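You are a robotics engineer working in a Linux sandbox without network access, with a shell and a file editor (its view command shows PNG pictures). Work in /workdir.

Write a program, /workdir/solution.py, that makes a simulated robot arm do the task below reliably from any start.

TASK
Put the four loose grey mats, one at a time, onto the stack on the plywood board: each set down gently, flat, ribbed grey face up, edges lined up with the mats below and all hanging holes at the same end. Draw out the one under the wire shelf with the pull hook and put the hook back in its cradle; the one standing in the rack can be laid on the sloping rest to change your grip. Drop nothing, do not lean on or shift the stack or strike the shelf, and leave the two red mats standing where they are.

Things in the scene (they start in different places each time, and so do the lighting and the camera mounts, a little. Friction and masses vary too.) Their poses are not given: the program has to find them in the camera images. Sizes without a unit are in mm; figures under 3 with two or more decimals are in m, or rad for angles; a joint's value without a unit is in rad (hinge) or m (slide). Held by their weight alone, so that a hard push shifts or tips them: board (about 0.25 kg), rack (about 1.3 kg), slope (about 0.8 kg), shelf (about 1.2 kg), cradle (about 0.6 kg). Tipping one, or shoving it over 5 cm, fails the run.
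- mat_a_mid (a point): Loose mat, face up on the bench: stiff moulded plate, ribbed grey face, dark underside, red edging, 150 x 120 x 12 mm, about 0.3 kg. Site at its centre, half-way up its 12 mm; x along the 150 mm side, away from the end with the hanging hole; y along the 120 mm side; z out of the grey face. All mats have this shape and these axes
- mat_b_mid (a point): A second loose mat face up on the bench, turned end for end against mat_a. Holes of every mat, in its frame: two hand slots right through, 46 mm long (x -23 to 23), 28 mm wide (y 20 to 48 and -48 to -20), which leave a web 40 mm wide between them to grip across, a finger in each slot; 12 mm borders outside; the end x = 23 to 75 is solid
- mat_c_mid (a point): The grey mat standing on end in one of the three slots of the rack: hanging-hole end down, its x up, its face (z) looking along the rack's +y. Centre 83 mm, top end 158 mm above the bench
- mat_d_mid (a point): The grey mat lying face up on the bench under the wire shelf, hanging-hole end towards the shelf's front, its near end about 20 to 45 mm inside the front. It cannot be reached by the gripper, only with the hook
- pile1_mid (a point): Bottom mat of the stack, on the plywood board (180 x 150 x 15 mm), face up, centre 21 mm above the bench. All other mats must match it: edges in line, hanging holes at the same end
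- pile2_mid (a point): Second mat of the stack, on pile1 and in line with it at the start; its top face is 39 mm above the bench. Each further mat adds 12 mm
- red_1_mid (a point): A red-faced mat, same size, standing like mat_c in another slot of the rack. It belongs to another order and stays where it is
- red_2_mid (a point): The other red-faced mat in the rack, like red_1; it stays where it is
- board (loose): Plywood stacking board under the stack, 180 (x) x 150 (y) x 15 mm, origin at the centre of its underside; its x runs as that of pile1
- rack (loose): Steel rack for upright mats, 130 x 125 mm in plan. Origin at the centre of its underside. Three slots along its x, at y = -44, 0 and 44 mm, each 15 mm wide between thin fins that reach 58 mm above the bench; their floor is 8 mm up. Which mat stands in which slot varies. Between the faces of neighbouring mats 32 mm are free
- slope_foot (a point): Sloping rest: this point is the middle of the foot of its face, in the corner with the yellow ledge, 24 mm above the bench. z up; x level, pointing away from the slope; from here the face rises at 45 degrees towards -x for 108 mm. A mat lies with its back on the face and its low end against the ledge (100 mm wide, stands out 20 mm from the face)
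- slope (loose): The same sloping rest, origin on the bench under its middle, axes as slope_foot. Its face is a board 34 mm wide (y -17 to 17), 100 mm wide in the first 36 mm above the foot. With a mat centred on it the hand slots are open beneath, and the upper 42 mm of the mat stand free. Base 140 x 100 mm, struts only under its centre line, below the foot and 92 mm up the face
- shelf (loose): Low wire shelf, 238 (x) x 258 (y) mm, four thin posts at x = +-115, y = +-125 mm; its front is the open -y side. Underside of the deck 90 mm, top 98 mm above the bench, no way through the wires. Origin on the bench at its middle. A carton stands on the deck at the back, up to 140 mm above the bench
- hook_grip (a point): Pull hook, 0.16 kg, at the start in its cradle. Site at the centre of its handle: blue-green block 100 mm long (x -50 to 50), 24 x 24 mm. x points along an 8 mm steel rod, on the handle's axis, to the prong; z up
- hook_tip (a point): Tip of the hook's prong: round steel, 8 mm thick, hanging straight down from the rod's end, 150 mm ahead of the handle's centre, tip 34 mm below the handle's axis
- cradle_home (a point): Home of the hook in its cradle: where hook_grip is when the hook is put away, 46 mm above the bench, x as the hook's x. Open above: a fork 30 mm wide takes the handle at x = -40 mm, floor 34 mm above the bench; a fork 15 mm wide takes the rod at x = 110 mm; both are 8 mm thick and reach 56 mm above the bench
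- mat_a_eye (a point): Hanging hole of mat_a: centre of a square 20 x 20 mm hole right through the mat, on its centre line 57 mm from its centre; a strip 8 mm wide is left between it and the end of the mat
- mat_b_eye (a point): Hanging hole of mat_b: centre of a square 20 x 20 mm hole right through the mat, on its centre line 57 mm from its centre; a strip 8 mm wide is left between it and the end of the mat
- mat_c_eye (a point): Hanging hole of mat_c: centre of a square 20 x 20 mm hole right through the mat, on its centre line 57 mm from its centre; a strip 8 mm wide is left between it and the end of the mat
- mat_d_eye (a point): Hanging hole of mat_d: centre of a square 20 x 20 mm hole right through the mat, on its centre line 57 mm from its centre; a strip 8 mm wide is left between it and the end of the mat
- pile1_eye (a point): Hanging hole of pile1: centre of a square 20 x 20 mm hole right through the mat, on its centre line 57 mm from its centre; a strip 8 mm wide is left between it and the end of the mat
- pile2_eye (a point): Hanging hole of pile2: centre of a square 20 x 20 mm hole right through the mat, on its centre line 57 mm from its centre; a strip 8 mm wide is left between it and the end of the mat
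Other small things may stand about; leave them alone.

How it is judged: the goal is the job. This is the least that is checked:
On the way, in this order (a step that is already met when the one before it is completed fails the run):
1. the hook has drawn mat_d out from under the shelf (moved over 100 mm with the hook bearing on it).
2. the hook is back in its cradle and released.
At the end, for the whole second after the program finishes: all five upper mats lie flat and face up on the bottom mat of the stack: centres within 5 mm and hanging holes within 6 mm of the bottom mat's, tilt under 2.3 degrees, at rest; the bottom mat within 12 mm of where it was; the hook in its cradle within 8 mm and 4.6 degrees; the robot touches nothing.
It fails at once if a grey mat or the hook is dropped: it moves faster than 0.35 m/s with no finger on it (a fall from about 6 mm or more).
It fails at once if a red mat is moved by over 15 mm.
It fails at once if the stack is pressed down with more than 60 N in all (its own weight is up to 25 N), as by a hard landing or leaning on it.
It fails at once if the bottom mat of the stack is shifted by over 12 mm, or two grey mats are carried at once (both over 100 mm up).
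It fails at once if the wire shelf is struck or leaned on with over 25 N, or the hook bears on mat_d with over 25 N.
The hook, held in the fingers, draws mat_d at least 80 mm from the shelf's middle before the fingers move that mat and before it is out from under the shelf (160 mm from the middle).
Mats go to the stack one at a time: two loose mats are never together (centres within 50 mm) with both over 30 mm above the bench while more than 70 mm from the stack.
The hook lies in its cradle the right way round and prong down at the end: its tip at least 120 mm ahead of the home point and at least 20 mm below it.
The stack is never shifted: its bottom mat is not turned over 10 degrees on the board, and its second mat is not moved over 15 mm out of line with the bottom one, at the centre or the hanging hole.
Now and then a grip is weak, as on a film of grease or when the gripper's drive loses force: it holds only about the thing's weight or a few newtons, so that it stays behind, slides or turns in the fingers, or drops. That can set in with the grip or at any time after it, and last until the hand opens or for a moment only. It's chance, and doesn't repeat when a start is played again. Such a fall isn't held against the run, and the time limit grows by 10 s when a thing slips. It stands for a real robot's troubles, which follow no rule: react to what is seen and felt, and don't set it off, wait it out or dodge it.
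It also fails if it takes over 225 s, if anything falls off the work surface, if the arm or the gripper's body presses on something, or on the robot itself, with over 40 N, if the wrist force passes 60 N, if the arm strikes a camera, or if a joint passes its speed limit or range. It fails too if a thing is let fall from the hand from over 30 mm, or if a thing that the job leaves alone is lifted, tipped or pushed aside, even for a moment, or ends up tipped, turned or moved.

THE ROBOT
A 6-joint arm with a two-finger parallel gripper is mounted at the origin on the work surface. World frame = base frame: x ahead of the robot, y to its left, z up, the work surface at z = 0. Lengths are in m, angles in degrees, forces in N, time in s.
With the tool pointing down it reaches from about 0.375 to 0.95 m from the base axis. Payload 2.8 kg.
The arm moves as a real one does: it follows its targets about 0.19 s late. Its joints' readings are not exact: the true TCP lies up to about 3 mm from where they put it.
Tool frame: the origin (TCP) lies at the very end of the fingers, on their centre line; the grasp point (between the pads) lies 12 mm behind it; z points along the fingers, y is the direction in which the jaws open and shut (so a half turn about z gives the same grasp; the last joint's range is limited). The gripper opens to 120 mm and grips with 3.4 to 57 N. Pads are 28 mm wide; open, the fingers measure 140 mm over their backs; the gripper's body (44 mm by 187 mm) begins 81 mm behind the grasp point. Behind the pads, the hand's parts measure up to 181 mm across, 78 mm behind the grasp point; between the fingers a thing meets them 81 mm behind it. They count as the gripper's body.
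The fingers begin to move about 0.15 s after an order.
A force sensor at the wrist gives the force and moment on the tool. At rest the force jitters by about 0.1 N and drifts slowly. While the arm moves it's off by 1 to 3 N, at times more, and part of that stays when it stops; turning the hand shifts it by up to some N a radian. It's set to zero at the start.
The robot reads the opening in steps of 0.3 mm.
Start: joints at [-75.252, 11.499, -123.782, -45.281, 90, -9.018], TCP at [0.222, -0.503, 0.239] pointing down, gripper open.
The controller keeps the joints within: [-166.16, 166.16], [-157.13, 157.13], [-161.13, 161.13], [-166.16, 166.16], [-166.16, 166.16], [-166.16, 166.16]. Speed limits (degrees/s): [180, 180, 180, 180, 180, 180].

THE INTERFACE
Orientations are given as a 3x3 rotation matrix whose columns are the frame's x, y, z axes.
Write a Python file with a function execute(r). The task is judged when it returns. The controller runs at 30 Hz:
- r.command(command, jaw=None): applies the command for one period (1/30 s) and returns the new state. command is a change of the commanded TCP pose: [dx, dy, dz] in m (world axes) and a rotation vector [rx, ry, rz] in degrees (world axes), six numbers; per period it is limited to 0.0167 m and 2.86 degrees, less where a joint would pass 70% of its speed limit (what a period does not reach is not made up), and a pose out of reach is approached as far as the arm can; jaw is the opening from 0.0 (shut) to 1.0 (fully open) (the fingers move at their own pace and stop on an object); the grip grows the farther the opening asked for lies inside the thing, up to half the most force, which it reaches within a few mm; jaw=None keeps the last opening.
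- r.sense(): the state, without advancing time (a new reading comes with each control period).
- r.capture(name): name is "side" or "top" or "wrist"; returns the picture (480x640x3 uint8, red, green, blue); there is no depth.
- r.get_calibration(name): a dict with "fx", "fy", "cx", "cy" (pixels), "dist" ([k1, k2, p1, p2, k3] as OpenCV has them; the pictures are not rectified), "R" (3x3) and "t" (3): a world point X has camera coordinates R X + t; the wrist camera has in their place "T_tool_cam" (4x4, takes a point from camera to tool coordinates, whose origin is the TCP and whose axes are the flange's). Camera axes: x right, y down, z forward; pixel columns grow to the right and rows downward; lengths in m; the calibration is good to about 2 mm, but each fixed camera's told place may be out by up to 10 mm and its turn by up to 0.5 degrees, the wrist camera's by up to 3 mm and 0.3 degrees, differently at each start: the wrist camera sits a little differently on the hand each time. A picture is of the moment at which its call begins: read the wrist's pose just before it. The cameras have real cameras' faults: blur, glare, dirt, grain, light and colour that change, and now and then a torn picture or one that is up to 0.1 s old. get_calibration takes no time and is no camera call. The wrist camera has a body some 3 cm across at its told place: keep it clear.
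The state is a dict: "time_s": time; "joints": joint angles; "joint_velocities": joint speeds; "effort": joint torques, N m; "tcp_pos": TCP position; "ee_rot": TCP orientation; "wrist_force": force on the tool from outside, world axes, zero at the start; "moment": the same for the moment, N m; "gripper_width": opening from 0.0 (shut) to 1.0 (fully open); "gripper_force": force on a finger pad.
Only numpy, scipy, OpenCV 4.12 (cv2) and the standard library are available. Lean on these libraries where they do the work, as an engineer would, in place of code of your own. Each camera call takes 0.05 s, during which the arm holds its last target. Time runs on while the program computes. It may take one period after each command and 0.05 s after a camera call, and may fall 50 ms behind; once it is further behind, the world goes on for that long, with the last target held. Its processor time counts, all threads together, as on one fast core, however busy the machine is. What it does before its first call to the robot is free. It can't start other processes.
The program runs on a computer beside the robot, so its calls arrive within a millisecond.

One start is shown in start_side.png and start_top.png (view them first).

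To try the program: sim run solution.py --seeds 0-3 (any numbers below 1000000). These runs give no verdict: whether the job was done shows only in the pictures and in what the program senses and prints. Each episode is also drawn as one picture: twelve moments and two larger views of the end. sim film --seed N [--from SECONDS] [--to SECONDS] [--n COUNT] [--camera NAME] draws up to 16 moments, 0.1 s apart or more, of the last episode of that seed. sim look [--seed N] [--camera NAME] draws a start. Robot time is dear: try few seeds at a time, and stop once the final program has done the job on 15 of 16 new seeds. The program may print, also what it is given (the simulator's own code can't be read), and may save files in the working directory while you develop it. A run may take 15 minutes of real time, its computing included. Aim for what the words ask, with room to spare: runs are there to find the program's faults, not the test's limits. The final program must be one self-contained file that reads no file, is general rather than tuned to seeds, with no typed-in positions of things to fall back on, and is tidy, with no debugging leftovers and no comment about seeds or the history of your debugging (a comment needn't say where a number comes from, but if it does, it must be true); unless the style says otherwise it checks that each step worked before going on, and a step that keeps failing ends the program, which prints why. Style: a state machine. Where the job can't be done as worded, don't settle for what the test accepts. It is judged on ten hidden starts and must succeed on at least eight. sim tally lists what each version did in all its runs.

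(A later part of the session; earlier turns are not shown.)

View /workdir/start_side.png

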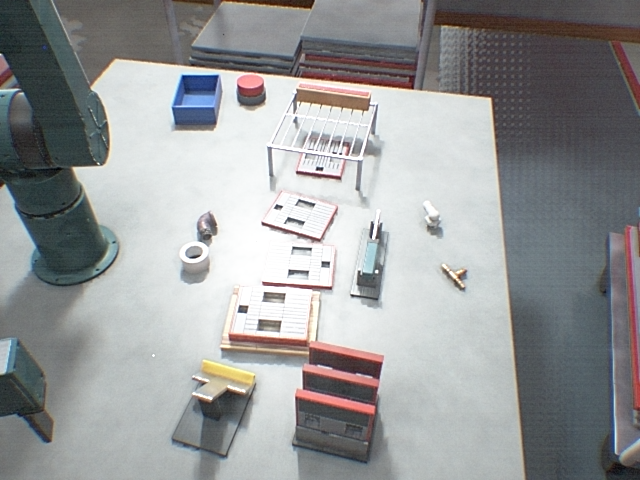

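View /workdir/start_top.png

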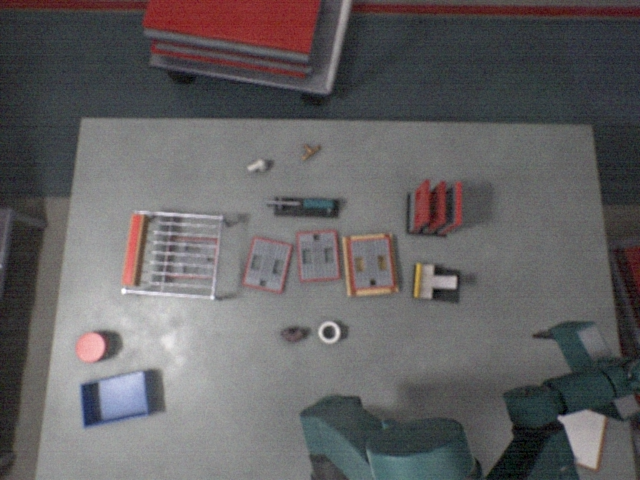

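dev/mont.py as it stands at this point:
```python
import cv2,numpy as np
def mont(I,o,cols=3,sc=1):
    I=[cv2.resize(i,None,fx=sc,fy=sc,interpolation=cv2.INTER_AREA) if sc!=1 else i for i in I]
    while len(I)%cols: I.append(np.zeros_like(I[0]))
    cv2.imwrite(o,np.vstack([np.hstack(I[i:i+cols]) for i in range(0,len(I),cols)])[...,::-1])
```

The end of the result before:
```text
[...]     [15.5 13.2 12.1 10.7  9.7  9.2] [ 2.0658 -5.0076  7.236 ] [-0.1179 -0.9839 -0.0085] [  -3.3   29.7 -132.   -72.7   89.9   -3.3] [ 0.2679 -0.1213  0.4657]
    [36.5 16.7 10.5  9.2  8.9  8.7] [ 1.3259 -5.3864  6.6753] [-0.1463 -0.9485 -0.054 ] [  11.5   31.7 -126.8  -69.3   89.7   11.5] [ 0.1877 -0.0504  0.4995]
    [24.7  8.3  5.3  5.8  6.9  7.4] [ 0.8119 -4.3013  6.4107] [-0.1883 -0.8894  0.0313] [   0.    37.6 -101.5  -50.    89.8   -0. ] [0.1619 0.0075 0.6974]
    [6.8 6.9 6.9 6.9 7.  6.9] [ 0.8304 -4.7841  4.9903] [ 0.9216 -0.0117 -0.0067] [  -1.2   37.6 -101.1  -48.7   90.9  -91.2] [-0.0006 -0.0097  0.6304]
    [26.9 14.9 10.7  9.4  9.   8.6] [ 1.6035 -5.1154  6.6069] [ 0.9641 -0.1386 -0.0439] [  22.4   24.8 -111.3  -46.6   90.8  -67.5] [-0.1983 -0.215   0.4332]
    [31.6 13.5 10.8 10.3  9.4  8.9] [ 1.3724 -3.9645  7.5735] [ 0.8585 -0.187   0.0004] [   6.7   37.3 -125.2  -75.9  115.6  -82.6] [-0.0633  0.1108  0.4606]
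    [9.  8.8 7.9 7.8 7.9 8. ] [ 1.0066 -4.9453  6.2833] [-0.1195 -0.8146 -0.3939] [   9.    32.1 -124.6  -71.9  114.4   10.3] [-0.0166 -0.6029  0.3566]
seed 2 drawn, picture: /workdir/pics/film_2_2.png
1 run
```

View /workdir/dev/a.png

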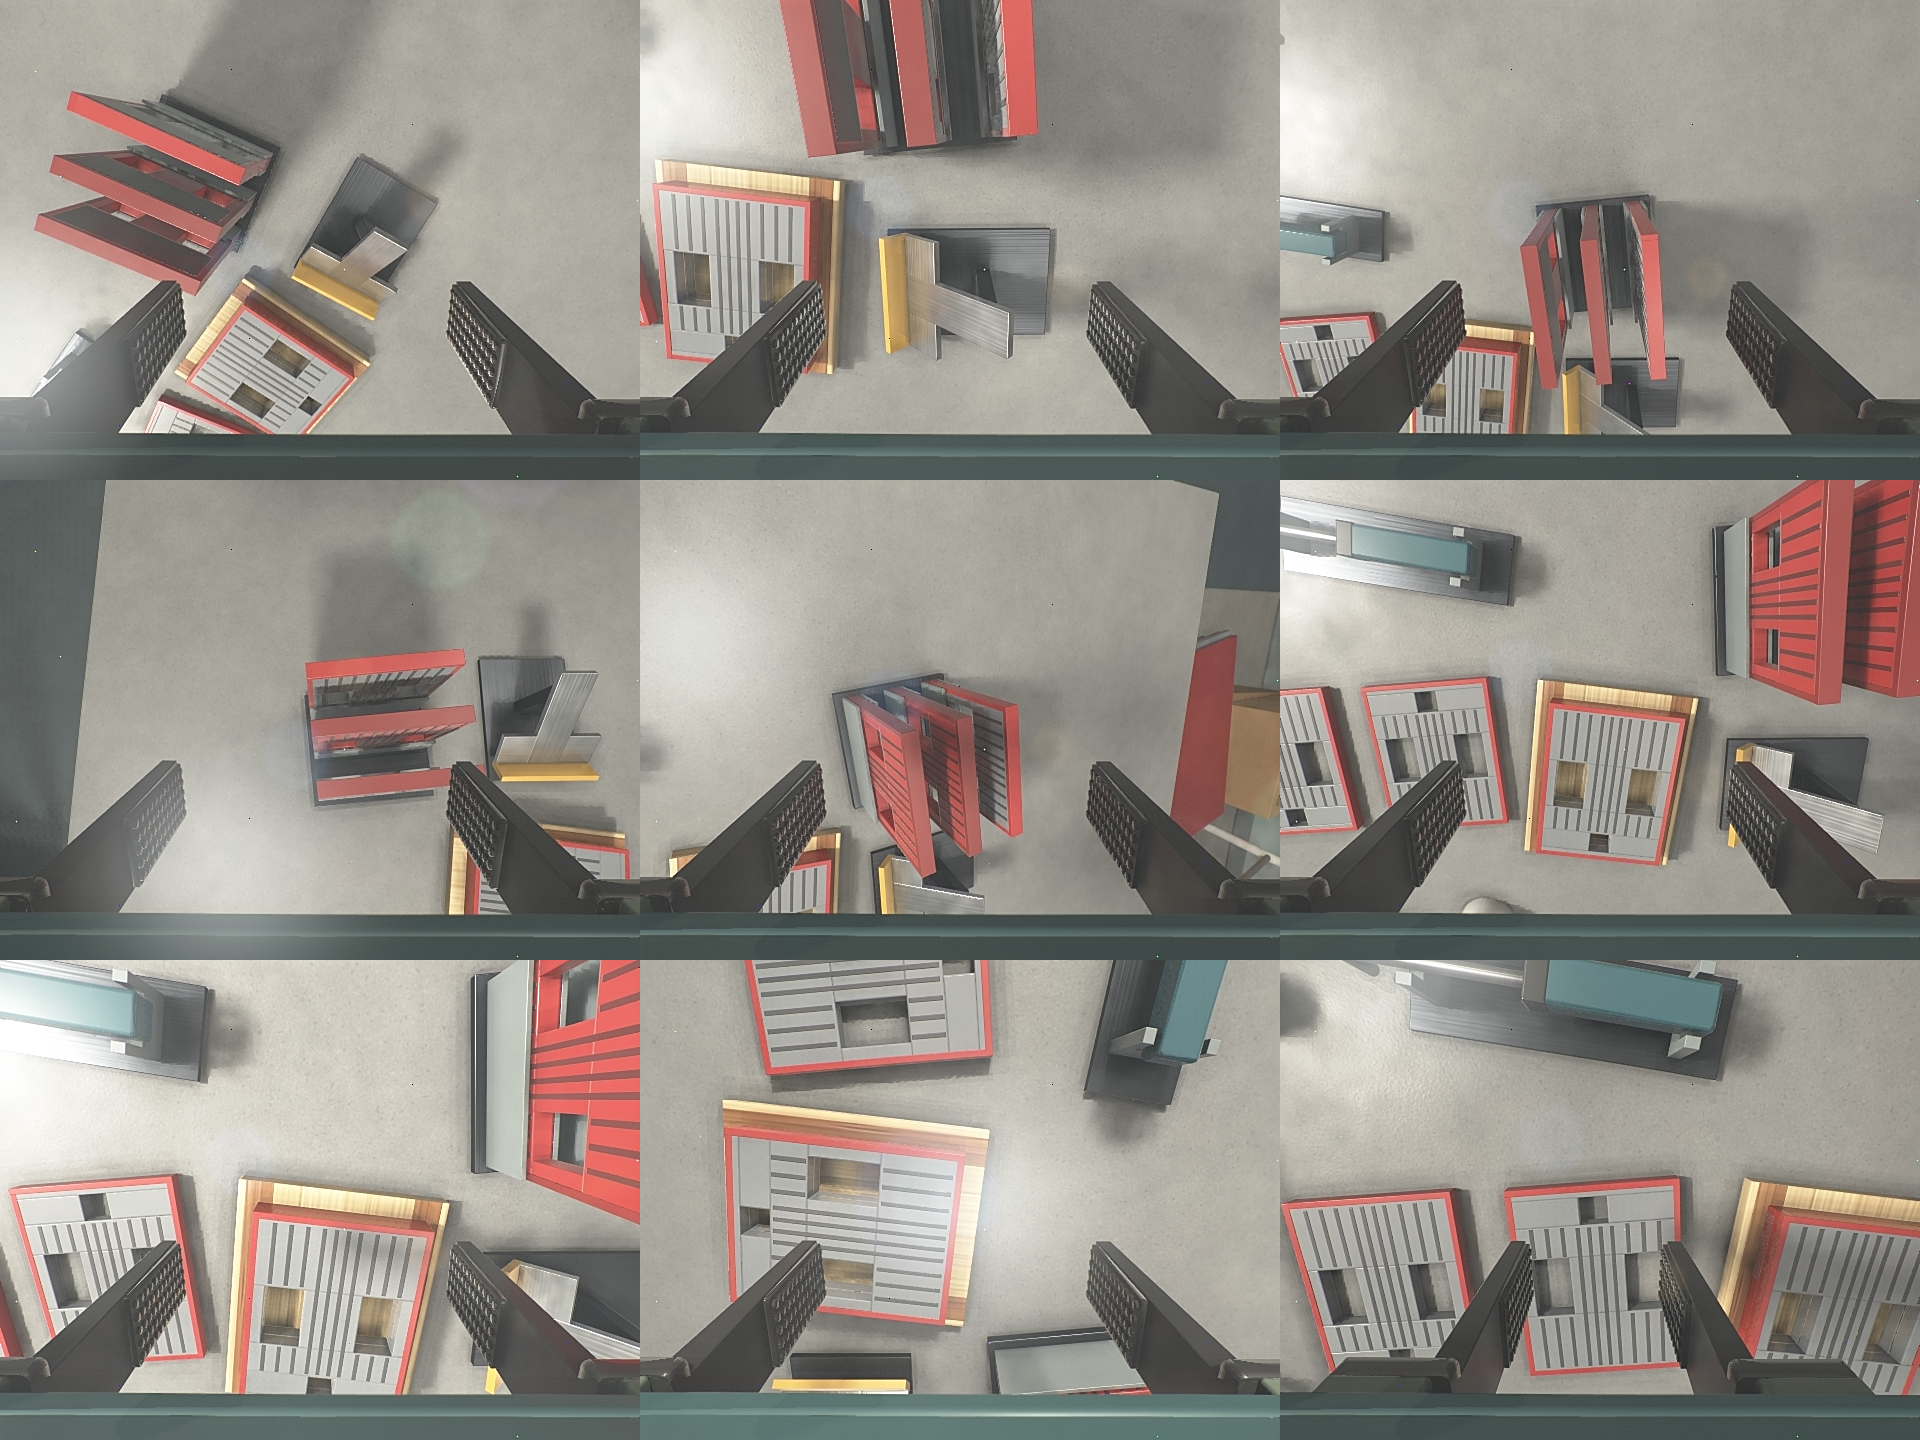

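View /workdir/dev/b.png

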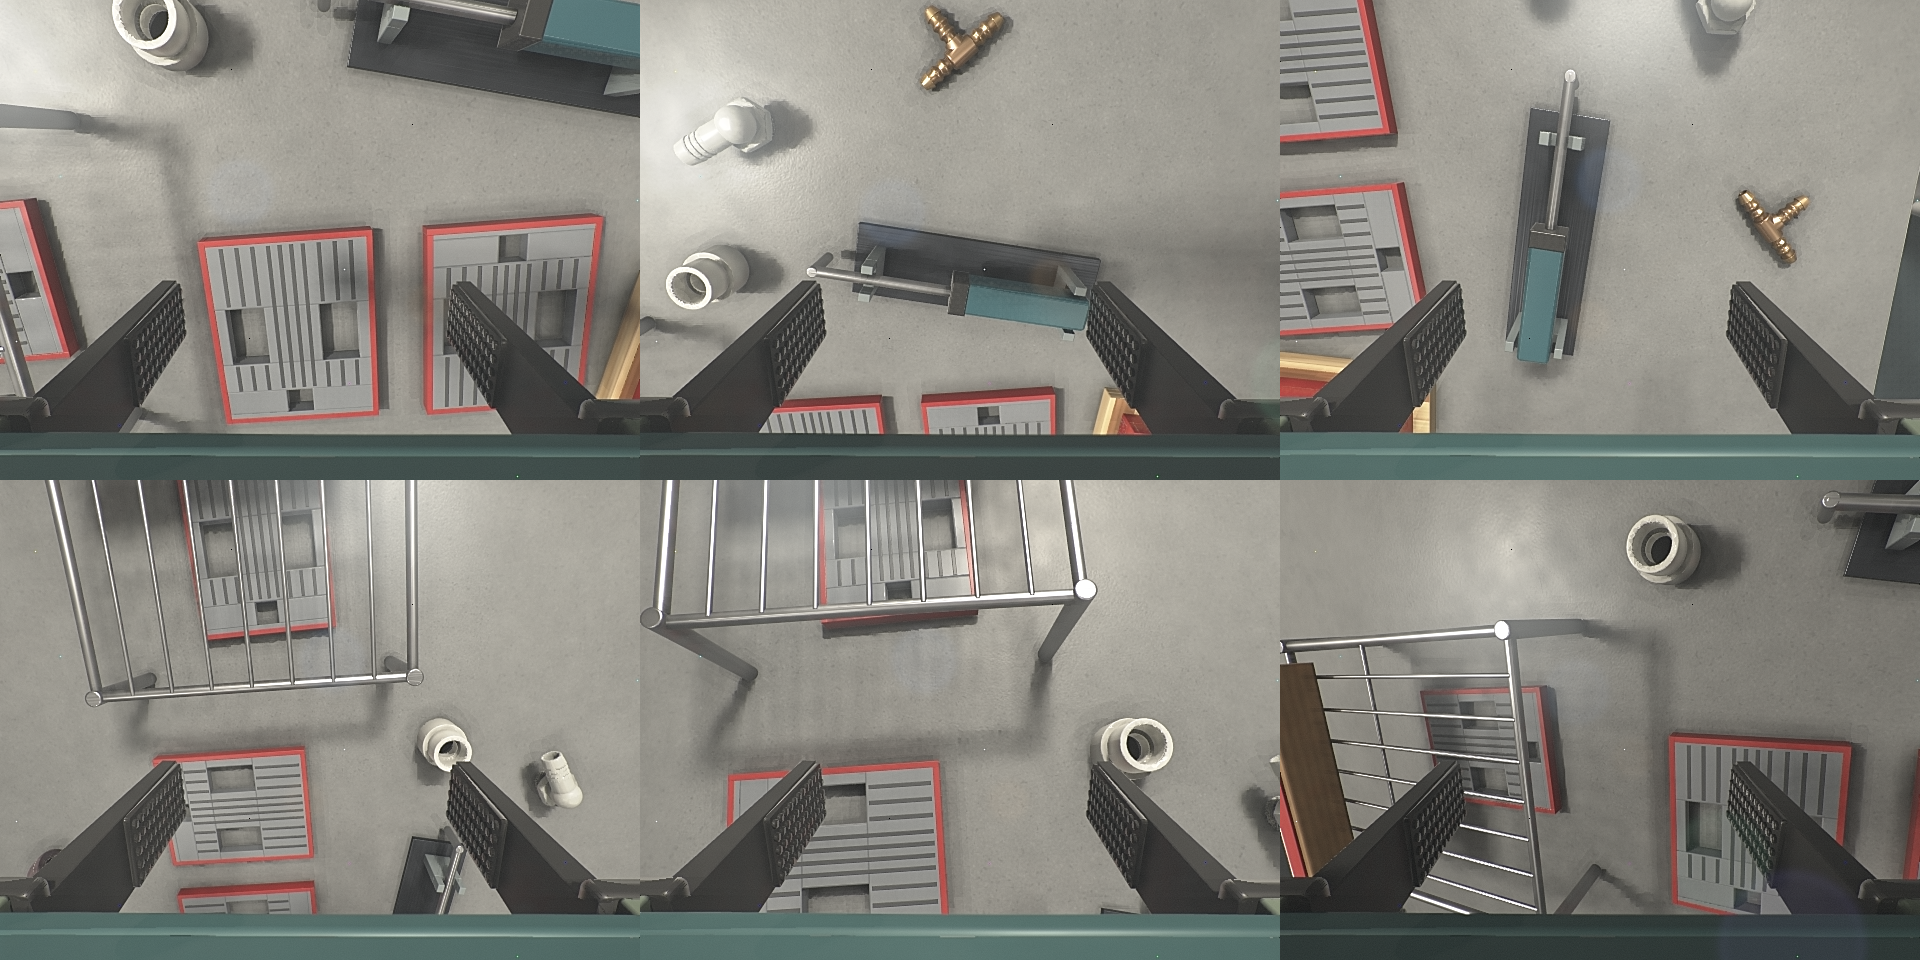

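```bash
cd /workdir/dev; cat > an.py <<'E'
import pickle,numpy as np
from scipy.spatial.transform import Rotation as Rot
np.set_printoptions(precision=2,suppress=True,linewidth=200)
c,l,s=pickle.load(open('sv0.pkl','rb'))
p=np.array([.222,-.503,.239])
for i,(st,cm,j) in enumerate(l[:260]):
    p=p+cm[:3]
    if i%2==0: print(i,round(st['time_s'],2),(cm[:3]*1e3),(st['tcp_pos']-p)*1e3,st['joints'],st['wrist_force'])
E
python3 an.py
```

```bash
cd /workdir; sim run dev/survey.py --seeds 4-5 | grep -v '^    \[[ 0-9]*\.[0-9 ] '; cd dev;  python3 -c "
import pickle;from mont import *
I=[]
for k in (1,2):
  c,l,s=pickle.load(open('sv%d.pkl'%k,'rb'))
  I+=[x[3] for x in s[6:] if x[1] in ('slope','rack2','stack1','mat2','hook1','shelf0')]
mont(I,'a.png')"
```

View /workdir/dev/a.png

```text
0 0.03 [0. 0. 0.] [-1.67  4.7  -7.47] [ -75.25   11.8  -124.18  -44.99   90.     -9.02] [-0.17  0.06 -0.28]
2 0.1 [0. 0. 0.] [-1.44  3.9  -6.42] [ -75.25   11.76 -124.12  -45.05   90.     -9.02] [ 0.34 -0.54  0.98]
4 0.17 [0. 0. 0.] [-1.63  4.56 -7.27] [ -75.25   11.79 -124.17  -45.     90.     -9.02] [-0.26  0.35  0.  ]
6 0.23 [0. 0. 0.] [-1.5   4.21 -6.81] [ -75.25   11.77 -124.14  -45.03   90.     -9.02] [ 0.04 -0.26  0.88]
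8 0.3 [0. 0. 0.] [-1.54  4.29 -6.92] [ -75.25   11.78 -124.15  -45.02   90.     -9.02] [-0.03 -0.44  0.37]
10 0.37 [0. 0. 0.] [-1.6   4.39 -7.08] [ -75.25   11.78 -124.16  -45.02   90.     -9.02] [-0.39 -0.4   0.03]
12 0.43 [0. 0. 0.] [-1.51  4.12 -6.7 ] [ -75.25   11.77 -124.14  -45.03   90.     -9.02] [ 0.03 -0.6   0.59]
14 0.5 [0. 0. 0.] [-1.6   4.45 -7.13] [ -75.25   11.78 -124.16  -45.01   90.     -9.02] [-0.01 -0.13  0.16]
16 0.87 [1.96 1.39 0.13] [-4.17  2.39 -7.04] [ -75.25   11.77 -124.15  -45.02   90.     -9.02] [ 0.34 -0.53  0.71]
18 0.93 [4.31 3.06 0.28] [-11.67  -2.88  -7.6 ] [ -75.25   11.78 -124.15  -45.02   90.     -9.02] [-0.17 -0.39  0.66]
20 1.0 [6.35 4.51 0.41] [-21.98 -10.61  -8.38] [ -75.07   11.78 -124.14  -45.02   89.96   -8.75] [-1.   -0.62  1.23]
22 1.07 [8.07 5.73 0.52] [-31.34 -18.69  -8.03] [ -74.39   11.6  -124.18  -45.     89.97   -8.14] [-0.96 -1.5   0.61]
24 1.13 [9.48 6.73 0.61] [-39.31 -27.07  -5.84] [ -73.2    11.2  -124.25  -45.04   89.97   -7.17] [-0.63 -2.49  2.74]
26 1.2 [10.57  7.51  0.69] [-46.67 -32.71  -5.85] [ -71.56   10.79 -124.55  -45.02   89.98   -5.85] [-2.11 -1.53  0.31]
28 1.27 [11.35  8.06  0.74] [-52.86 -37.3   -6.31] [ -69.53   10.41 -124.87  -45.02   89.98   -4.19] [-3.07 -2.34  0.85]
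30 1.33 [11.82  8.4   0.77] [-57.35 -41.26  -6.26] [ -67.14   10.08 -125.07  -45.02   89.98   -2.23] [-0.14 -2.59 -2.31]
32 1.4 [11.98  8.51  0.78] [-60.15 -44.14  -6.03] [ -64.45    9.83 -125.13  -45.02   89.99   -0.02] [ 1.56 -3.09 -2.36]
34 1.47 [11.82  8.4   0.77] [-61.63 -45.33  -6.14] [ -61.55    9.71 -125.1   -45.04   89.99    2.37] [ 0.95 -0.18 -1.34]
36 1.53 [11.35  8.06  0.74] [-62.56 -43.36  -8.11] [ -58.52    9.74 -125.08  -44.94   90.      4.86] [ 0.86  1.14 -3.85]
38 1.6 [10.57  7.51  0.69] [-61.25 -41.57  -6.84] [ -55.46    9.74 -124.62  -44.64   90.      7.37] [ 0.35  2.05 -1.03]
40 1.67 [9.48 6.73 0.61] [-56.88 -40.3   -3.68] [ -52.46    9.94 -123.76  -44.44   90.01    9.82] [-0.85  0.63  0.11]
42 1.73 [8.07 5.73 0.52] [-52.28 -36.7   -3.28] [ -49.64   10.44 -122.84  -44.05   89.94   12.14] [ 0.54 -1.26 -0.45]
44 1.8 [6.35 4.51 0.41] [-45.85 -31.61  -3.07] [ -47.05   11.04 -121.84  -43.68   89.9    14.25] [ 0.1   0.57 -0.14]
46 1.87 [4.31 3.06 0.28] [-37.63 -25.46  -2.58] [ -44.78   11.68 -120.8   -43.32   89.86   16.09] [ 1.1  -0.49  0.68]
48 1.93 [1.96 1.39 0.13] [-27.73 -18.1   -2.  ] [ -42.9    12.29 -119.83  -42.99   89.82   17.62] [-1.78 -0.01  0.4 ]
50 2.0 [0. 0. 0.] [-16.83  -9.93  -1.35] [ -41.46   12.79 -119.04  -42.72   89.8    18.76] [-0.8   1.68  0.1 ]
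52 2.07 [0. 0. 0.] [-9.4  -4.37 -1.03] [ -40.53   13.14 -118.48  -42.49   89.74   19.52] [ 1.59 -0.09 -0.37]
54 2.13 [0. 0. 0.] [-5.35 -1.97 -0.84] [ -40.05   13.39 -118.09  -42.33   89.66   19.96] [0.44 0.43 0.3 ]
56 2.2 [0. 0. 0.] [-3.24 -1.01 -0.71] [ -39.83   13.53 -117.87  -42.23   89.61   20.19] [0.14 0.29 0.28]
58 2.27 [0. 0. 0.] [-2.19 -0.77 -0.62] [ -39.73   13.62 -117.73  -42.17   89.59   20.31] [ 0.35 -0.41  0.61]
60 2.33 [0. 0. 0.] [-1.62 -0.7  -0.64] [ -39.69   13.67 -117.65  -42.14   89.57   20.37] [-0.03 -0.1   0.68]
62 2.4 [0. 0. 0.] [-1.25 -0.67 -0.6 ] [ -39.65   13.7  -117.59  -42.12   89.56   20.4 ] [-0.25 -0.23  0.77]
64 2.47 [0. 0. 0.] [-1.   -0.63 -0.57] [ -39.63   13.73 -117.56  -42.1    89.55   20.42] [-0.04 -0.41  0.47]
66 2.53 [0. 0. 0.] [-0.81 -0.59 -0.56] [ -39.62   13.74 -117.53  -42.09   89.55   20.42] [-0.04 -0.24  0.64]
68 2.65 [-0.03  0.03 -0.23] [-0.56 -0.5  -0.31] [ -39.59   13.75 -117.51  -42.08   89.55   20.43] [ 0.06 -0.2   0.42]
70 2.72 [-0.12  0.12 -1.08] [-0.27 -0.65  1.44] [ -39.58   13.76 -117.5   -42.08   89.55   20.43] [-0.09 -0.31  0.39]
72 2.78 [-0.2   0.2  -1.82] [ 0.11 -0.96  4.46] [ -39.58   13.79 -117.5   -42.08   89.54   20.25] [-0.03  0.11 -0.11]
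74 2.85 [-0.27  0.27 -2.45] [ 0.55 -1.39  7.97] [ -39.57   13.9  -117.5   -42.08   89.54   19.21] [-0.57  0.19  0.68]
76 2.92 [-0.33  0.33 -2.98] [ 1.79 -2.47 12.22] [ -39.57   14.13 -117.53  -42.4    89.55   17.49] [-0.43  0.45  0.45]
78 2.98 [-0.38  0.38 -3.39] [ 3.16 -3.83 16.7 ] [ -39.58   14.42 -117.75  -43.16   89.54   14.97] [ 0.22 -0.68  1.73]
80 3.05 [-0.41  0.41 -3.69] [ 3.27 -3.97 18.69] [ -39.57   14.87 -118.21  -44.03   89.55   11.71] [ 0.35 -1.9   1.14]
82 3.12 [-0.43  0.43 -3.88] [ 3.26 -4.14 20.21] [ -39.58   15.41 -118.76  -45.09   89.55    7.82] [0.54 0.28 0.67]
84 3.18 [-0.44  0.44 -3.97] [ 3.43 -4.43 21.47] [ -39.57   16.03 -119.33  -46.31   89.55    3.42] [ 0.59 -1.09  1.1 ]
86 3.25 [-0.44  0.44 -3.94] [ 3.62 -4.4  22.05] [ -39.58   16.74 -119.93  -47.62   89.61   -1.37] [-0.93 -0.47  0.83]
88 3.32 [-0.42  0.42 -3.8 ] [ 3.76 -4.24 22.02] [ -39.58   17.51 -120.54  -48.98   89.69   -6.39] [ 1.15 -1.78  0.62]
90 3.38 [-0.39  0.39 -3.55] [ 3.89 -4.03 21.45] [ -39.58   18.32 -121.12  -50.37   89.78  -11.51] [-0.74 -0.3   1.56]
92 3.45 [-0.36  0.36 -3.2 ] [ 3.9  -3.72 20.26] [ -39.57   19.15 -121.68  -51.74   89.85  -16.57] [-0.36  0.96  1.05]
94 3.52 [-0.3   0.3  -2.73] [ 3.84 -3.36 18.52] [ -39.57   19.97 -122.2   -53.04   89.93  -21.44] [1.48 1.69 1.67]
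96 3.58 [-0.24  0.24 -2.15] [ 3.67 -2.97 16.19] [ -39.58   20.76 -122.65  -54.25   90.    -25.96] [0.63 0.01 0.88]
98 3.65 [-0.16  0.16 -1.47] [ 3.44 -2.46 13.26] [ -39.57   21.48 -123.04  -55.31   90.06  -29.98] [ 0.37 -1.65  0.47]
100 3.72 [-0.07  0.07 -0.67] [ 3.09 -1.94  9.76] [ -39.58   22.09 -123.35  -56.21   90.11  -33.36] [ 0.07 -1.21  1.31]
102 3.78 [0. 0. 0.] [ 2.68 -1.4   5.9 ] [ -39.58   22.58 -123.58  -56.89   90.15  -35.96] [-1.17  0.84  1.02]
104 3.85 [0. 0. 0.] [ 2.36 -1.05  3.23] [ -39.58   22.9  -123.74  -57.34   90.18  -37.66] [-0.61  0.03  1.63]
106 3.92 [0. 0. 0.] [ 2.46 -0.83  2.02] [ -39.58   23.06 -123.83  -57.65   90.23  -38.66] [0.15 0.24 0.75]
108 3.98 [0. 0. 0.] [ 2.39 -0.36  1.46] [ -39.57   23.12 -123.97  -57.92   90.3   -39.21] [0.65 0.44 0.65]
110 4.05 [0. 0. 0.] [1.91 0.25 0.79] [ -39.58   23.14 -124.1   -58.07   90.34  -39.5 ] [ 0.9  -0.63  0.14]
112 4.12 [0. 0. 0.] [1.61 0.69 0.41] [ -39.58   23.15 -124.2   -58.16   90.39  -39.65] [ 0.13 -0.2   0.81]
114 4.18 [0. 0. 0.] [1.04 0.36 0.18] [ -39.65   23.15 -124.26  -58.23   90.39  -39.72] [-0.54 -0.12  0.89]
116 4.25 [0. 0. 0.] [0.65 0.16 0.01] [ -39.7    23.16 -124.31  -58.28   90.42  -39.77] [ 0.16 -0.09  0.64]
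118 4.32 [0. 0. 0.] [ 0.3  -0.05 -0.15] [ -39.74   23.16 -124.34  -58.31   90.43  -39.79] [ 0.11 -0.02  0.86]
120 4.43 [1.14 0.12 0.6 ] [-1.16 -0.4  -0.89] [ -39.79   23.16 -124.37  -58.34   90.45  -39.81] [ 0.21 -0.19  0.68]
122 4.5 [5.21 0.55 2.74] [-9.73 -1.34 -5.39] [ -39.8    23.16 -124.38  -58.34   90.45  -39.81] [0.12 0.17 0.96]
124 4.57 [8.42 0.89 4.43] [-24.99  -2.94 -13.47] [ -39.79   23.17 -124.36  -58.32   90.46  -39.8 ] [-0.27  0.37  0.68]
126 4.63 [10.78  1.13  5.67] [-41.79  -4.97 -22.98] [ -39.53   23.24 -123.57  -57.3    90.42  -39.27] [-2.15 -0.63  0.36]
128 4.7 [12.28  1.29  6.46] [-53.67  -7.07 -29.19] [ -38.75   23.32 -121.72  -55.6    90.44  -38.46] [-1.27 -1.12  1.97]
130 4.77 [12.92  1.36  6.8 ] [-62.28  -9.04 -33.77] [ -37.67   23.55 -119.05  -53.25   90.44  -37.36] [0.64 0.55 0.73]
132 4.83 [12.7   1.34  6.69] [-67.06 -10.14 -36.68] [ -36.36   23.99 -115.69  -50.38   90.45  -36.07] [1.07 1.46 0.42]
134 4.9 [11.63  1.22  6.12] [-67.41 -10.79 -37.15] [ -34.96   24.66 -111.79  -47.21   90.46  -34.7 ] [-0.23 -0.86  0.28]
136 4.97 [9.71 1.02 5.11] [-63.29 -10.8  -35.2 ] [ -33.57   25.55 -107.58  -43.94   90.46  -33.34] [-2.42 -1.38  0.16]
138 5.03 [6.92 0.73 3.64] [-54.74 -10.09 -30.83] [ -32.28   26.58 -103.33  -40.79   90.47  -32.09] [-1.05  0.01 -1.14]
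140 5.1 [3.28 0.35 1.73] [-41.78  -8.66 -24.09] [-31.17  27.64 -99.37 -37.95  90.48 -31.01] [ 2.88 -1.66 -1.52]
142 5.17 [0. 0. 0.] [-25.58  -6.66 -15.58] [-30.3   28.59 -96.08 -35.67  90.48 -30.17] [ 0.35 -0.97  0.2 ]
144 5.23 [0. 0. 0.] [-14.02  -5.02  -9.53] [-29.72  29.27 -93.83 -34.12  90.49 -29.62] [1.85 0.4  0.34]
146 5.3 [0. 0. 0.] [-8.21 -3.98 -6.74] [-29.42  29.66 -92.62 -33.21  90.47 -29.3 ] [0.54 0.29 0.08]
148 5.37 [0. 0. 0.] [-5.78 -3.03 -5.79] [-29.25  29.85 -92.   -32.6   90.46 -29.09] [-0.05  0.26 -0.19]
150 5.43 [0. 0. 0.] [-4.09 -2.11 -4.59] [-29.13  29.92 -91.65 -32.26  90.47 -28.98] [-0.13  0.45  0.69]
152 5.5 [0. 0. 0.] [-2.67 -1.58 -3.02] [-29.03  29.92 -91.4  -32.1   90.46 -28.91] [-0.82 -0.23  0.51]
154 5.57 [0. 0. 0.] [-1.84 -1.25 -2.08] [-28.97  29.92 -91.26 -32.    90.42 -28.88] [-0.29  0.16  0.75]
156 5.63 [0. 0. 0.] [-1.42 -0.9  -1.67] [-28.92  29.93 -91.18 -31.92  90.39 -28.85] [-0.18 -0.05  0.62]
158 5.7 [0. 0. 0.] [-1.11 -0.68 -1.35] [-28.88  29.93 -91.13 -31.88  90.38 -28.84] [ 0.22 -0.15  0.66]
160 5.82 [ 0.    0.05 -0.01] [-0.69 -0.51 -0.93] [-28.84  29.93 -91.07 -31.85  90.35 -28.83] [ 0.12 -0.16  0.42]
162 5.88 [ 0.    0.25 -0.05] [-0.55 -0.84 -0.67] [-28.83  29.93 -91.05 -31.85  90.34 -28.79] [ 0.29 -0.6   0.67]
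164 5.95 [ 0.    0.44 -0.09] [-0.57 -1.53 -0.57] [-28.81  29.93 -91.05 -31.84  90.31 -28.56] [-0.36 -0.22  0.4 ]
166 6.02 [ 0.    0.61 -0.12] [-0.46 -2.41 -0.37] [-28.77  29.93 -91.06 -31.86  90.23 -27.9 ] [-0.48  0.   -0.03]
168 6.08 [ 0.    0.76 -0.15] [ 0.98 -4.1   0.95] [-28.69  29.92 -91.23 -32.54  90.1  -26.7 ] [-0.62 -0.77  1.39]
170 6.15 [ 0.    0.9  -0.18] [ 1.36 -5.02  0.19] [-28.55  29.91 -91.74 -33.5   89.9  -24.93] [0.08 0.7  1.01]
172 6.22 [ 0.    1.02 -0.2 ] [ 0.6  -5.46 -2.58] [-28.37  29.94 -92.52 -34.65  89.59 -22.57] [ 0.11 -0.48 -0.02]
174 6.28 [ 0.    1.12 -0.22] [ 0.28 -5.97 -3.83] [-28.13  29.86 -93.4  -36.1   89.18 -19.65] [-0.21 -0.85 -0.13]
176 6.35 [ 0.    1.21 -0.24] [ 0.61 -6.71 -3.3 ] [-27.83  29.69 -94.33 -37.79  88.64 -16.21] [-0.05  2.05  0.8 ]
178 6.42 [ 0.    1.29 -0.26] [ 0.8  -7.28 -2.95] [-27.46  29.54 -95.32 -39.61  87.97 -12.32] [-0.15 -0.77  0.33]
180 6.48 [ 0.    1.34 -0.27] [ 0.75 -7.71 -3.  ] [-27.03  29.42 -96.37 -41.5   87.14  -8.01] [0.82 0.94 1.52]
182 6.55 [ 0.    1.38 -0.28] [ 0.77 -8.   -2.99] [-26.54  29.34 -97.39 -43.42  86.16  -3.35] [ 1.55 -0.38  0.05]
184 6.62 [ 0.    1.41 -0.28] [ 0.8  -8.23 -2.97] [-25.99  29.3  -98.37 -45.29  85.04   1.6 ] [-0.31 -2.36 -0.52]
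186 6.68 [ 0.    1.41 -0.28] [ 0.83 -8.33 -2.91] [-25.37  29.29 -99.27 -47.06  83.76   6.8 ] [-0.22  0.18 -1.27]
188 6.75 [ 0.    1.41 -0.28] [ 0.79 -8.35 -2.48] [ -24.71   29.3  -100.07  -48.65   82.36   12.16] [1.81 0.53 0.23]
190 6.82 [ 0.    1.38 -0.28] [ 0.97 -8.34 -1.26] [ -24.01   29.29 -100.74  -50.04   80.85   17.64] [2.96 0.54 1.49]
192 6.88 [ 0.    1.34 -0.27] [ 1.16 -8.22  0.29] [ -23.29   29.29 -101.28  -51.18   79.27   23.18] [ 1.02 -0.95  2.36]
194 6.95 [ 0.    1.29 -0.26] [ 1.35 -7.98  2.07] [ -22.55   29.29 -101.69  -52.05   77.64   28.71] [ 0.52 -0.22  0.93]
196 7.02 [ 0.    1.21 -0.24] [ 1.77 -7.77  3.54] [ -21.81   29.36 -101.93  -52.65   76.     34.18] [1.18 0.08 0.95]
198 7.08 [ 0.    1.12 -0.22] [ 1.67 -7.26  3.35] [ -21.09   29.52 -102.08  -52.92   74.39   39.51] [0.05 0.29 1.29]
200 7.15 [ 0.    1.02 -0.2 ] [ 1.61 -6.69  3.07] [ -20.4    29.7  -102.13  -52.95   72.85   44.64] [ 1.94 -0.4   1.4 ]
202 7.22 [ 0.    0.9  -0.18] [ 1.86 -6.17  3.32] [ -19.76   29.87 -102.11  -52.96   71.4    49.51] [0.44 0.05 0.66]
204 7.28 [ 0.    0.76 -0.15] [ 1.89 -5.47  3.34] [ -19.17   30.02 -102.11  -52.91   70.07   54.04] [ 0.05 -1.17  2.75]
206 7.35 [ 0.    0.61 -0.12] [ 0.62 -4.25  1.67] [ -18.65   30.15 -102.11  -52.43   68.9    58.17] [-1.59  0.1   0.52]
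208 7.42 [ 0.    0.44 -0.09] [-0.28 -3.03 -0.07] [ -18.2    30.31 -101.99  -51.81   67.9    61.8 ] [ 0.2  -1.03 -0.13]
210 7.48 [ 0.    0.25 -0.05] [-0.05 -2.26  0.18] [ -17.83   30.4  -101.75  -51.28   67.05   64.87] [ 0.61 -0.71  0.71]
212 7.55 [ 0.    0.05 -0.01] [ 0.18 -1.33  0.34] [ -17.54   30.48 -101.53  -50.8    66.41   67.29] [ 0.83 -0.4   1.  ]
214 7.62 [0. 0. 0.] [ 0.16 -0.5   0.1 ] [ -17.34   30.54 -101.38  -50.41   65.96   69.  ] [ 0.41 -0.8   1.21]
216 7.68 [0. 0. 0.] [ 0.11 -0.05  0.01] [ -17.22   30.57 -101.29  -50.17   65.68   70.02] [ 0.27 -0.91  0.7 ]
218 7.75 [0. 0. 0.] [-0.03 -0.07 -0.07] [ -17.17   30.59 -101.23  -50.01   65.5    70.58] [-0.01 -0.4   0.07]
220 7.82 [0. 0. 0.] [-0.16 -0.21 -0.21] [ -17.15   30.61 -101.19  -49.92   65.4    70.87] [-0.15 -0.35  0.77]
222 7.88 [0. 0. 0.] [-0.27 -0.29 -0.34] [ -17.14   30.62 -101.17  -49.86   65.34   71.02] [-0.14 -0.76  0.61]
224 7.95 [0. 0. 0.] [-0.28 -0.36 -0.34] [ -17.14   30.63 -101.16  -49.83   65.31   71.09] [-0.09 -0.42  0.62]
226 8.02 [0. 0. 0.] [-0.32 -0.39 -0.42] [ -17.14   30.64 -101.15  -49.81   65.3    71.13] [-0.08 -0.48  0.72]
228 8.08 [0. 0. 0.] [-0.32 -0.38 -0.41] [ -17.13   30.64 -101.15  -49.8    65.28   71.14] [-0.06 -0.26  0.72]
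230 8.15 [0. 0. 0.] [-0.33 -0.37 -0.44] [ -17.13   30.64 -101.14  -49.79   65.28   71.15] [ 0.3  -0.4   0.65]
232 8.27 [0.   0.07 0.  ] [-0.35 -0.46 -0.5 ] [ -17.13   30.65 -101.14  -49.78   65.27   71.15] [-0.01 -0.21  0.62]
234 8.33 [0.   0.15 0.  ] [-0.35 -0.75 -0.47] [ -17.13   30.65 -101.14  -49.78   65.26   71.15] [-0.06 -0.51  0.48]
236 8.4 [0.   0.23 0.  ] [-0.33 -1.07 -0.45] [ -17.11   30.65 -101.13  -49.76   65.23   70.81] [ 0.44 -0.37  0.6 ]
238 8.47 [0.  0.3 0. ] [-0.35 -1.47 -0.45] [ -17.08   30.65 -101.13  -49.73   65.18   69.87] [ 1.08 -1.18  0.68]
240 8.53 [0.   0.36 0.  ] [-0.33 -1.77 -0.45] [ -17.03   30.65 -101.12  -49.69   65.09   68.43] [ 0.96 -0.09  0.83]
242 8.6 [0.   0.41 0.  ] [-0.34 -2.12 -0.45] [ -16.96   30.66 -101.11  -49.64   64.97   66.41] [ 0.78 -0.55 -0.37]
244 8.67 [0.   0.46 0.  ] [-0.35 -2.43 -0.45] [ -16.87   30.67 -101.11  -49.59   64.81   63.86] [0.63 0.1  0.34]
246 8.73 [0.  0.5 0. ] [-0.3  -2.68 -0.46] [ -16.75   30.68 -101.11  -49.54   64.63   60.79] [ 1.79 -1.02 -1.09]
248 8.8 [0.   0.53 0.  ] [-0.22 -2.94 -0.33] [ -16.63   30.69 -101.11  -49.51   64.42   57.26] [ 0.22 -0.61  1.37]
250 8.87 [0.   0.56 0.  ] [-0.01 -3.16 -0.07] [ -16.48   30.7  -101.11  -49.51   64.18   53.33] [-0.23 -0.61  1.15]
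252 8.93 [0.   0.57 0.  ] [ 0.22 -3.38  0.16] [ -16.33   30.72 -101.11  -49.51   63.93   49.06] [-0.58  0.06  0.16]
254 9.0 [0.   0.58 0.  ] [ 0.47 -3.53  0.43] [ -16.17   30.73 -101.11  -49.5    63.67   44.5 ] [-1.81 -0.23  0.89]
256 9.07 [0.   0.59 0.  ] [ 0.78 -3.68  0.8 ] [ -16.     30.75 -101.11  -49.51   63.39   39.72] [ 0.58 -1.44  0.43]
258 9.13 [0.   0.58 0.  ] [ 1.05 -3.78  1.06] [ -15.83   30.77 -101.11  -49.51   63.12   34.77] [ 0.46 -1.64 -0.83]
```

```text
seed 4: ran (28.92 s)
  peaks (forces smoothed over 0.04 s; joint_speed as a share of its limit): {'wrist_N': 3.25, 'joint_speed': 0.52}
  printed:
    [ 0.2204 -0.4986  0.2319] [ -75.2519   11.7799 -124.1613  -45.0127   89.9979   -9.0175]
seed 5: ran (28.92 s)
  peaks (forces smoothed over 0.04 s; joint_speed as a share of its limit): {'wrist_N': 3.25, 'joint_speed': 0.52}
  printed:
    [ 0.2204 -0.4985  0.2319] [ -75.2523   11.7845 -124.1624  -45.0099   90.0001   -9.0186]
seed 4 drawn, picture: /workdir/pics/film_4_4.png
seed 5 drawn, picture: /workdir/pics/film_4_5.png
2 run
```

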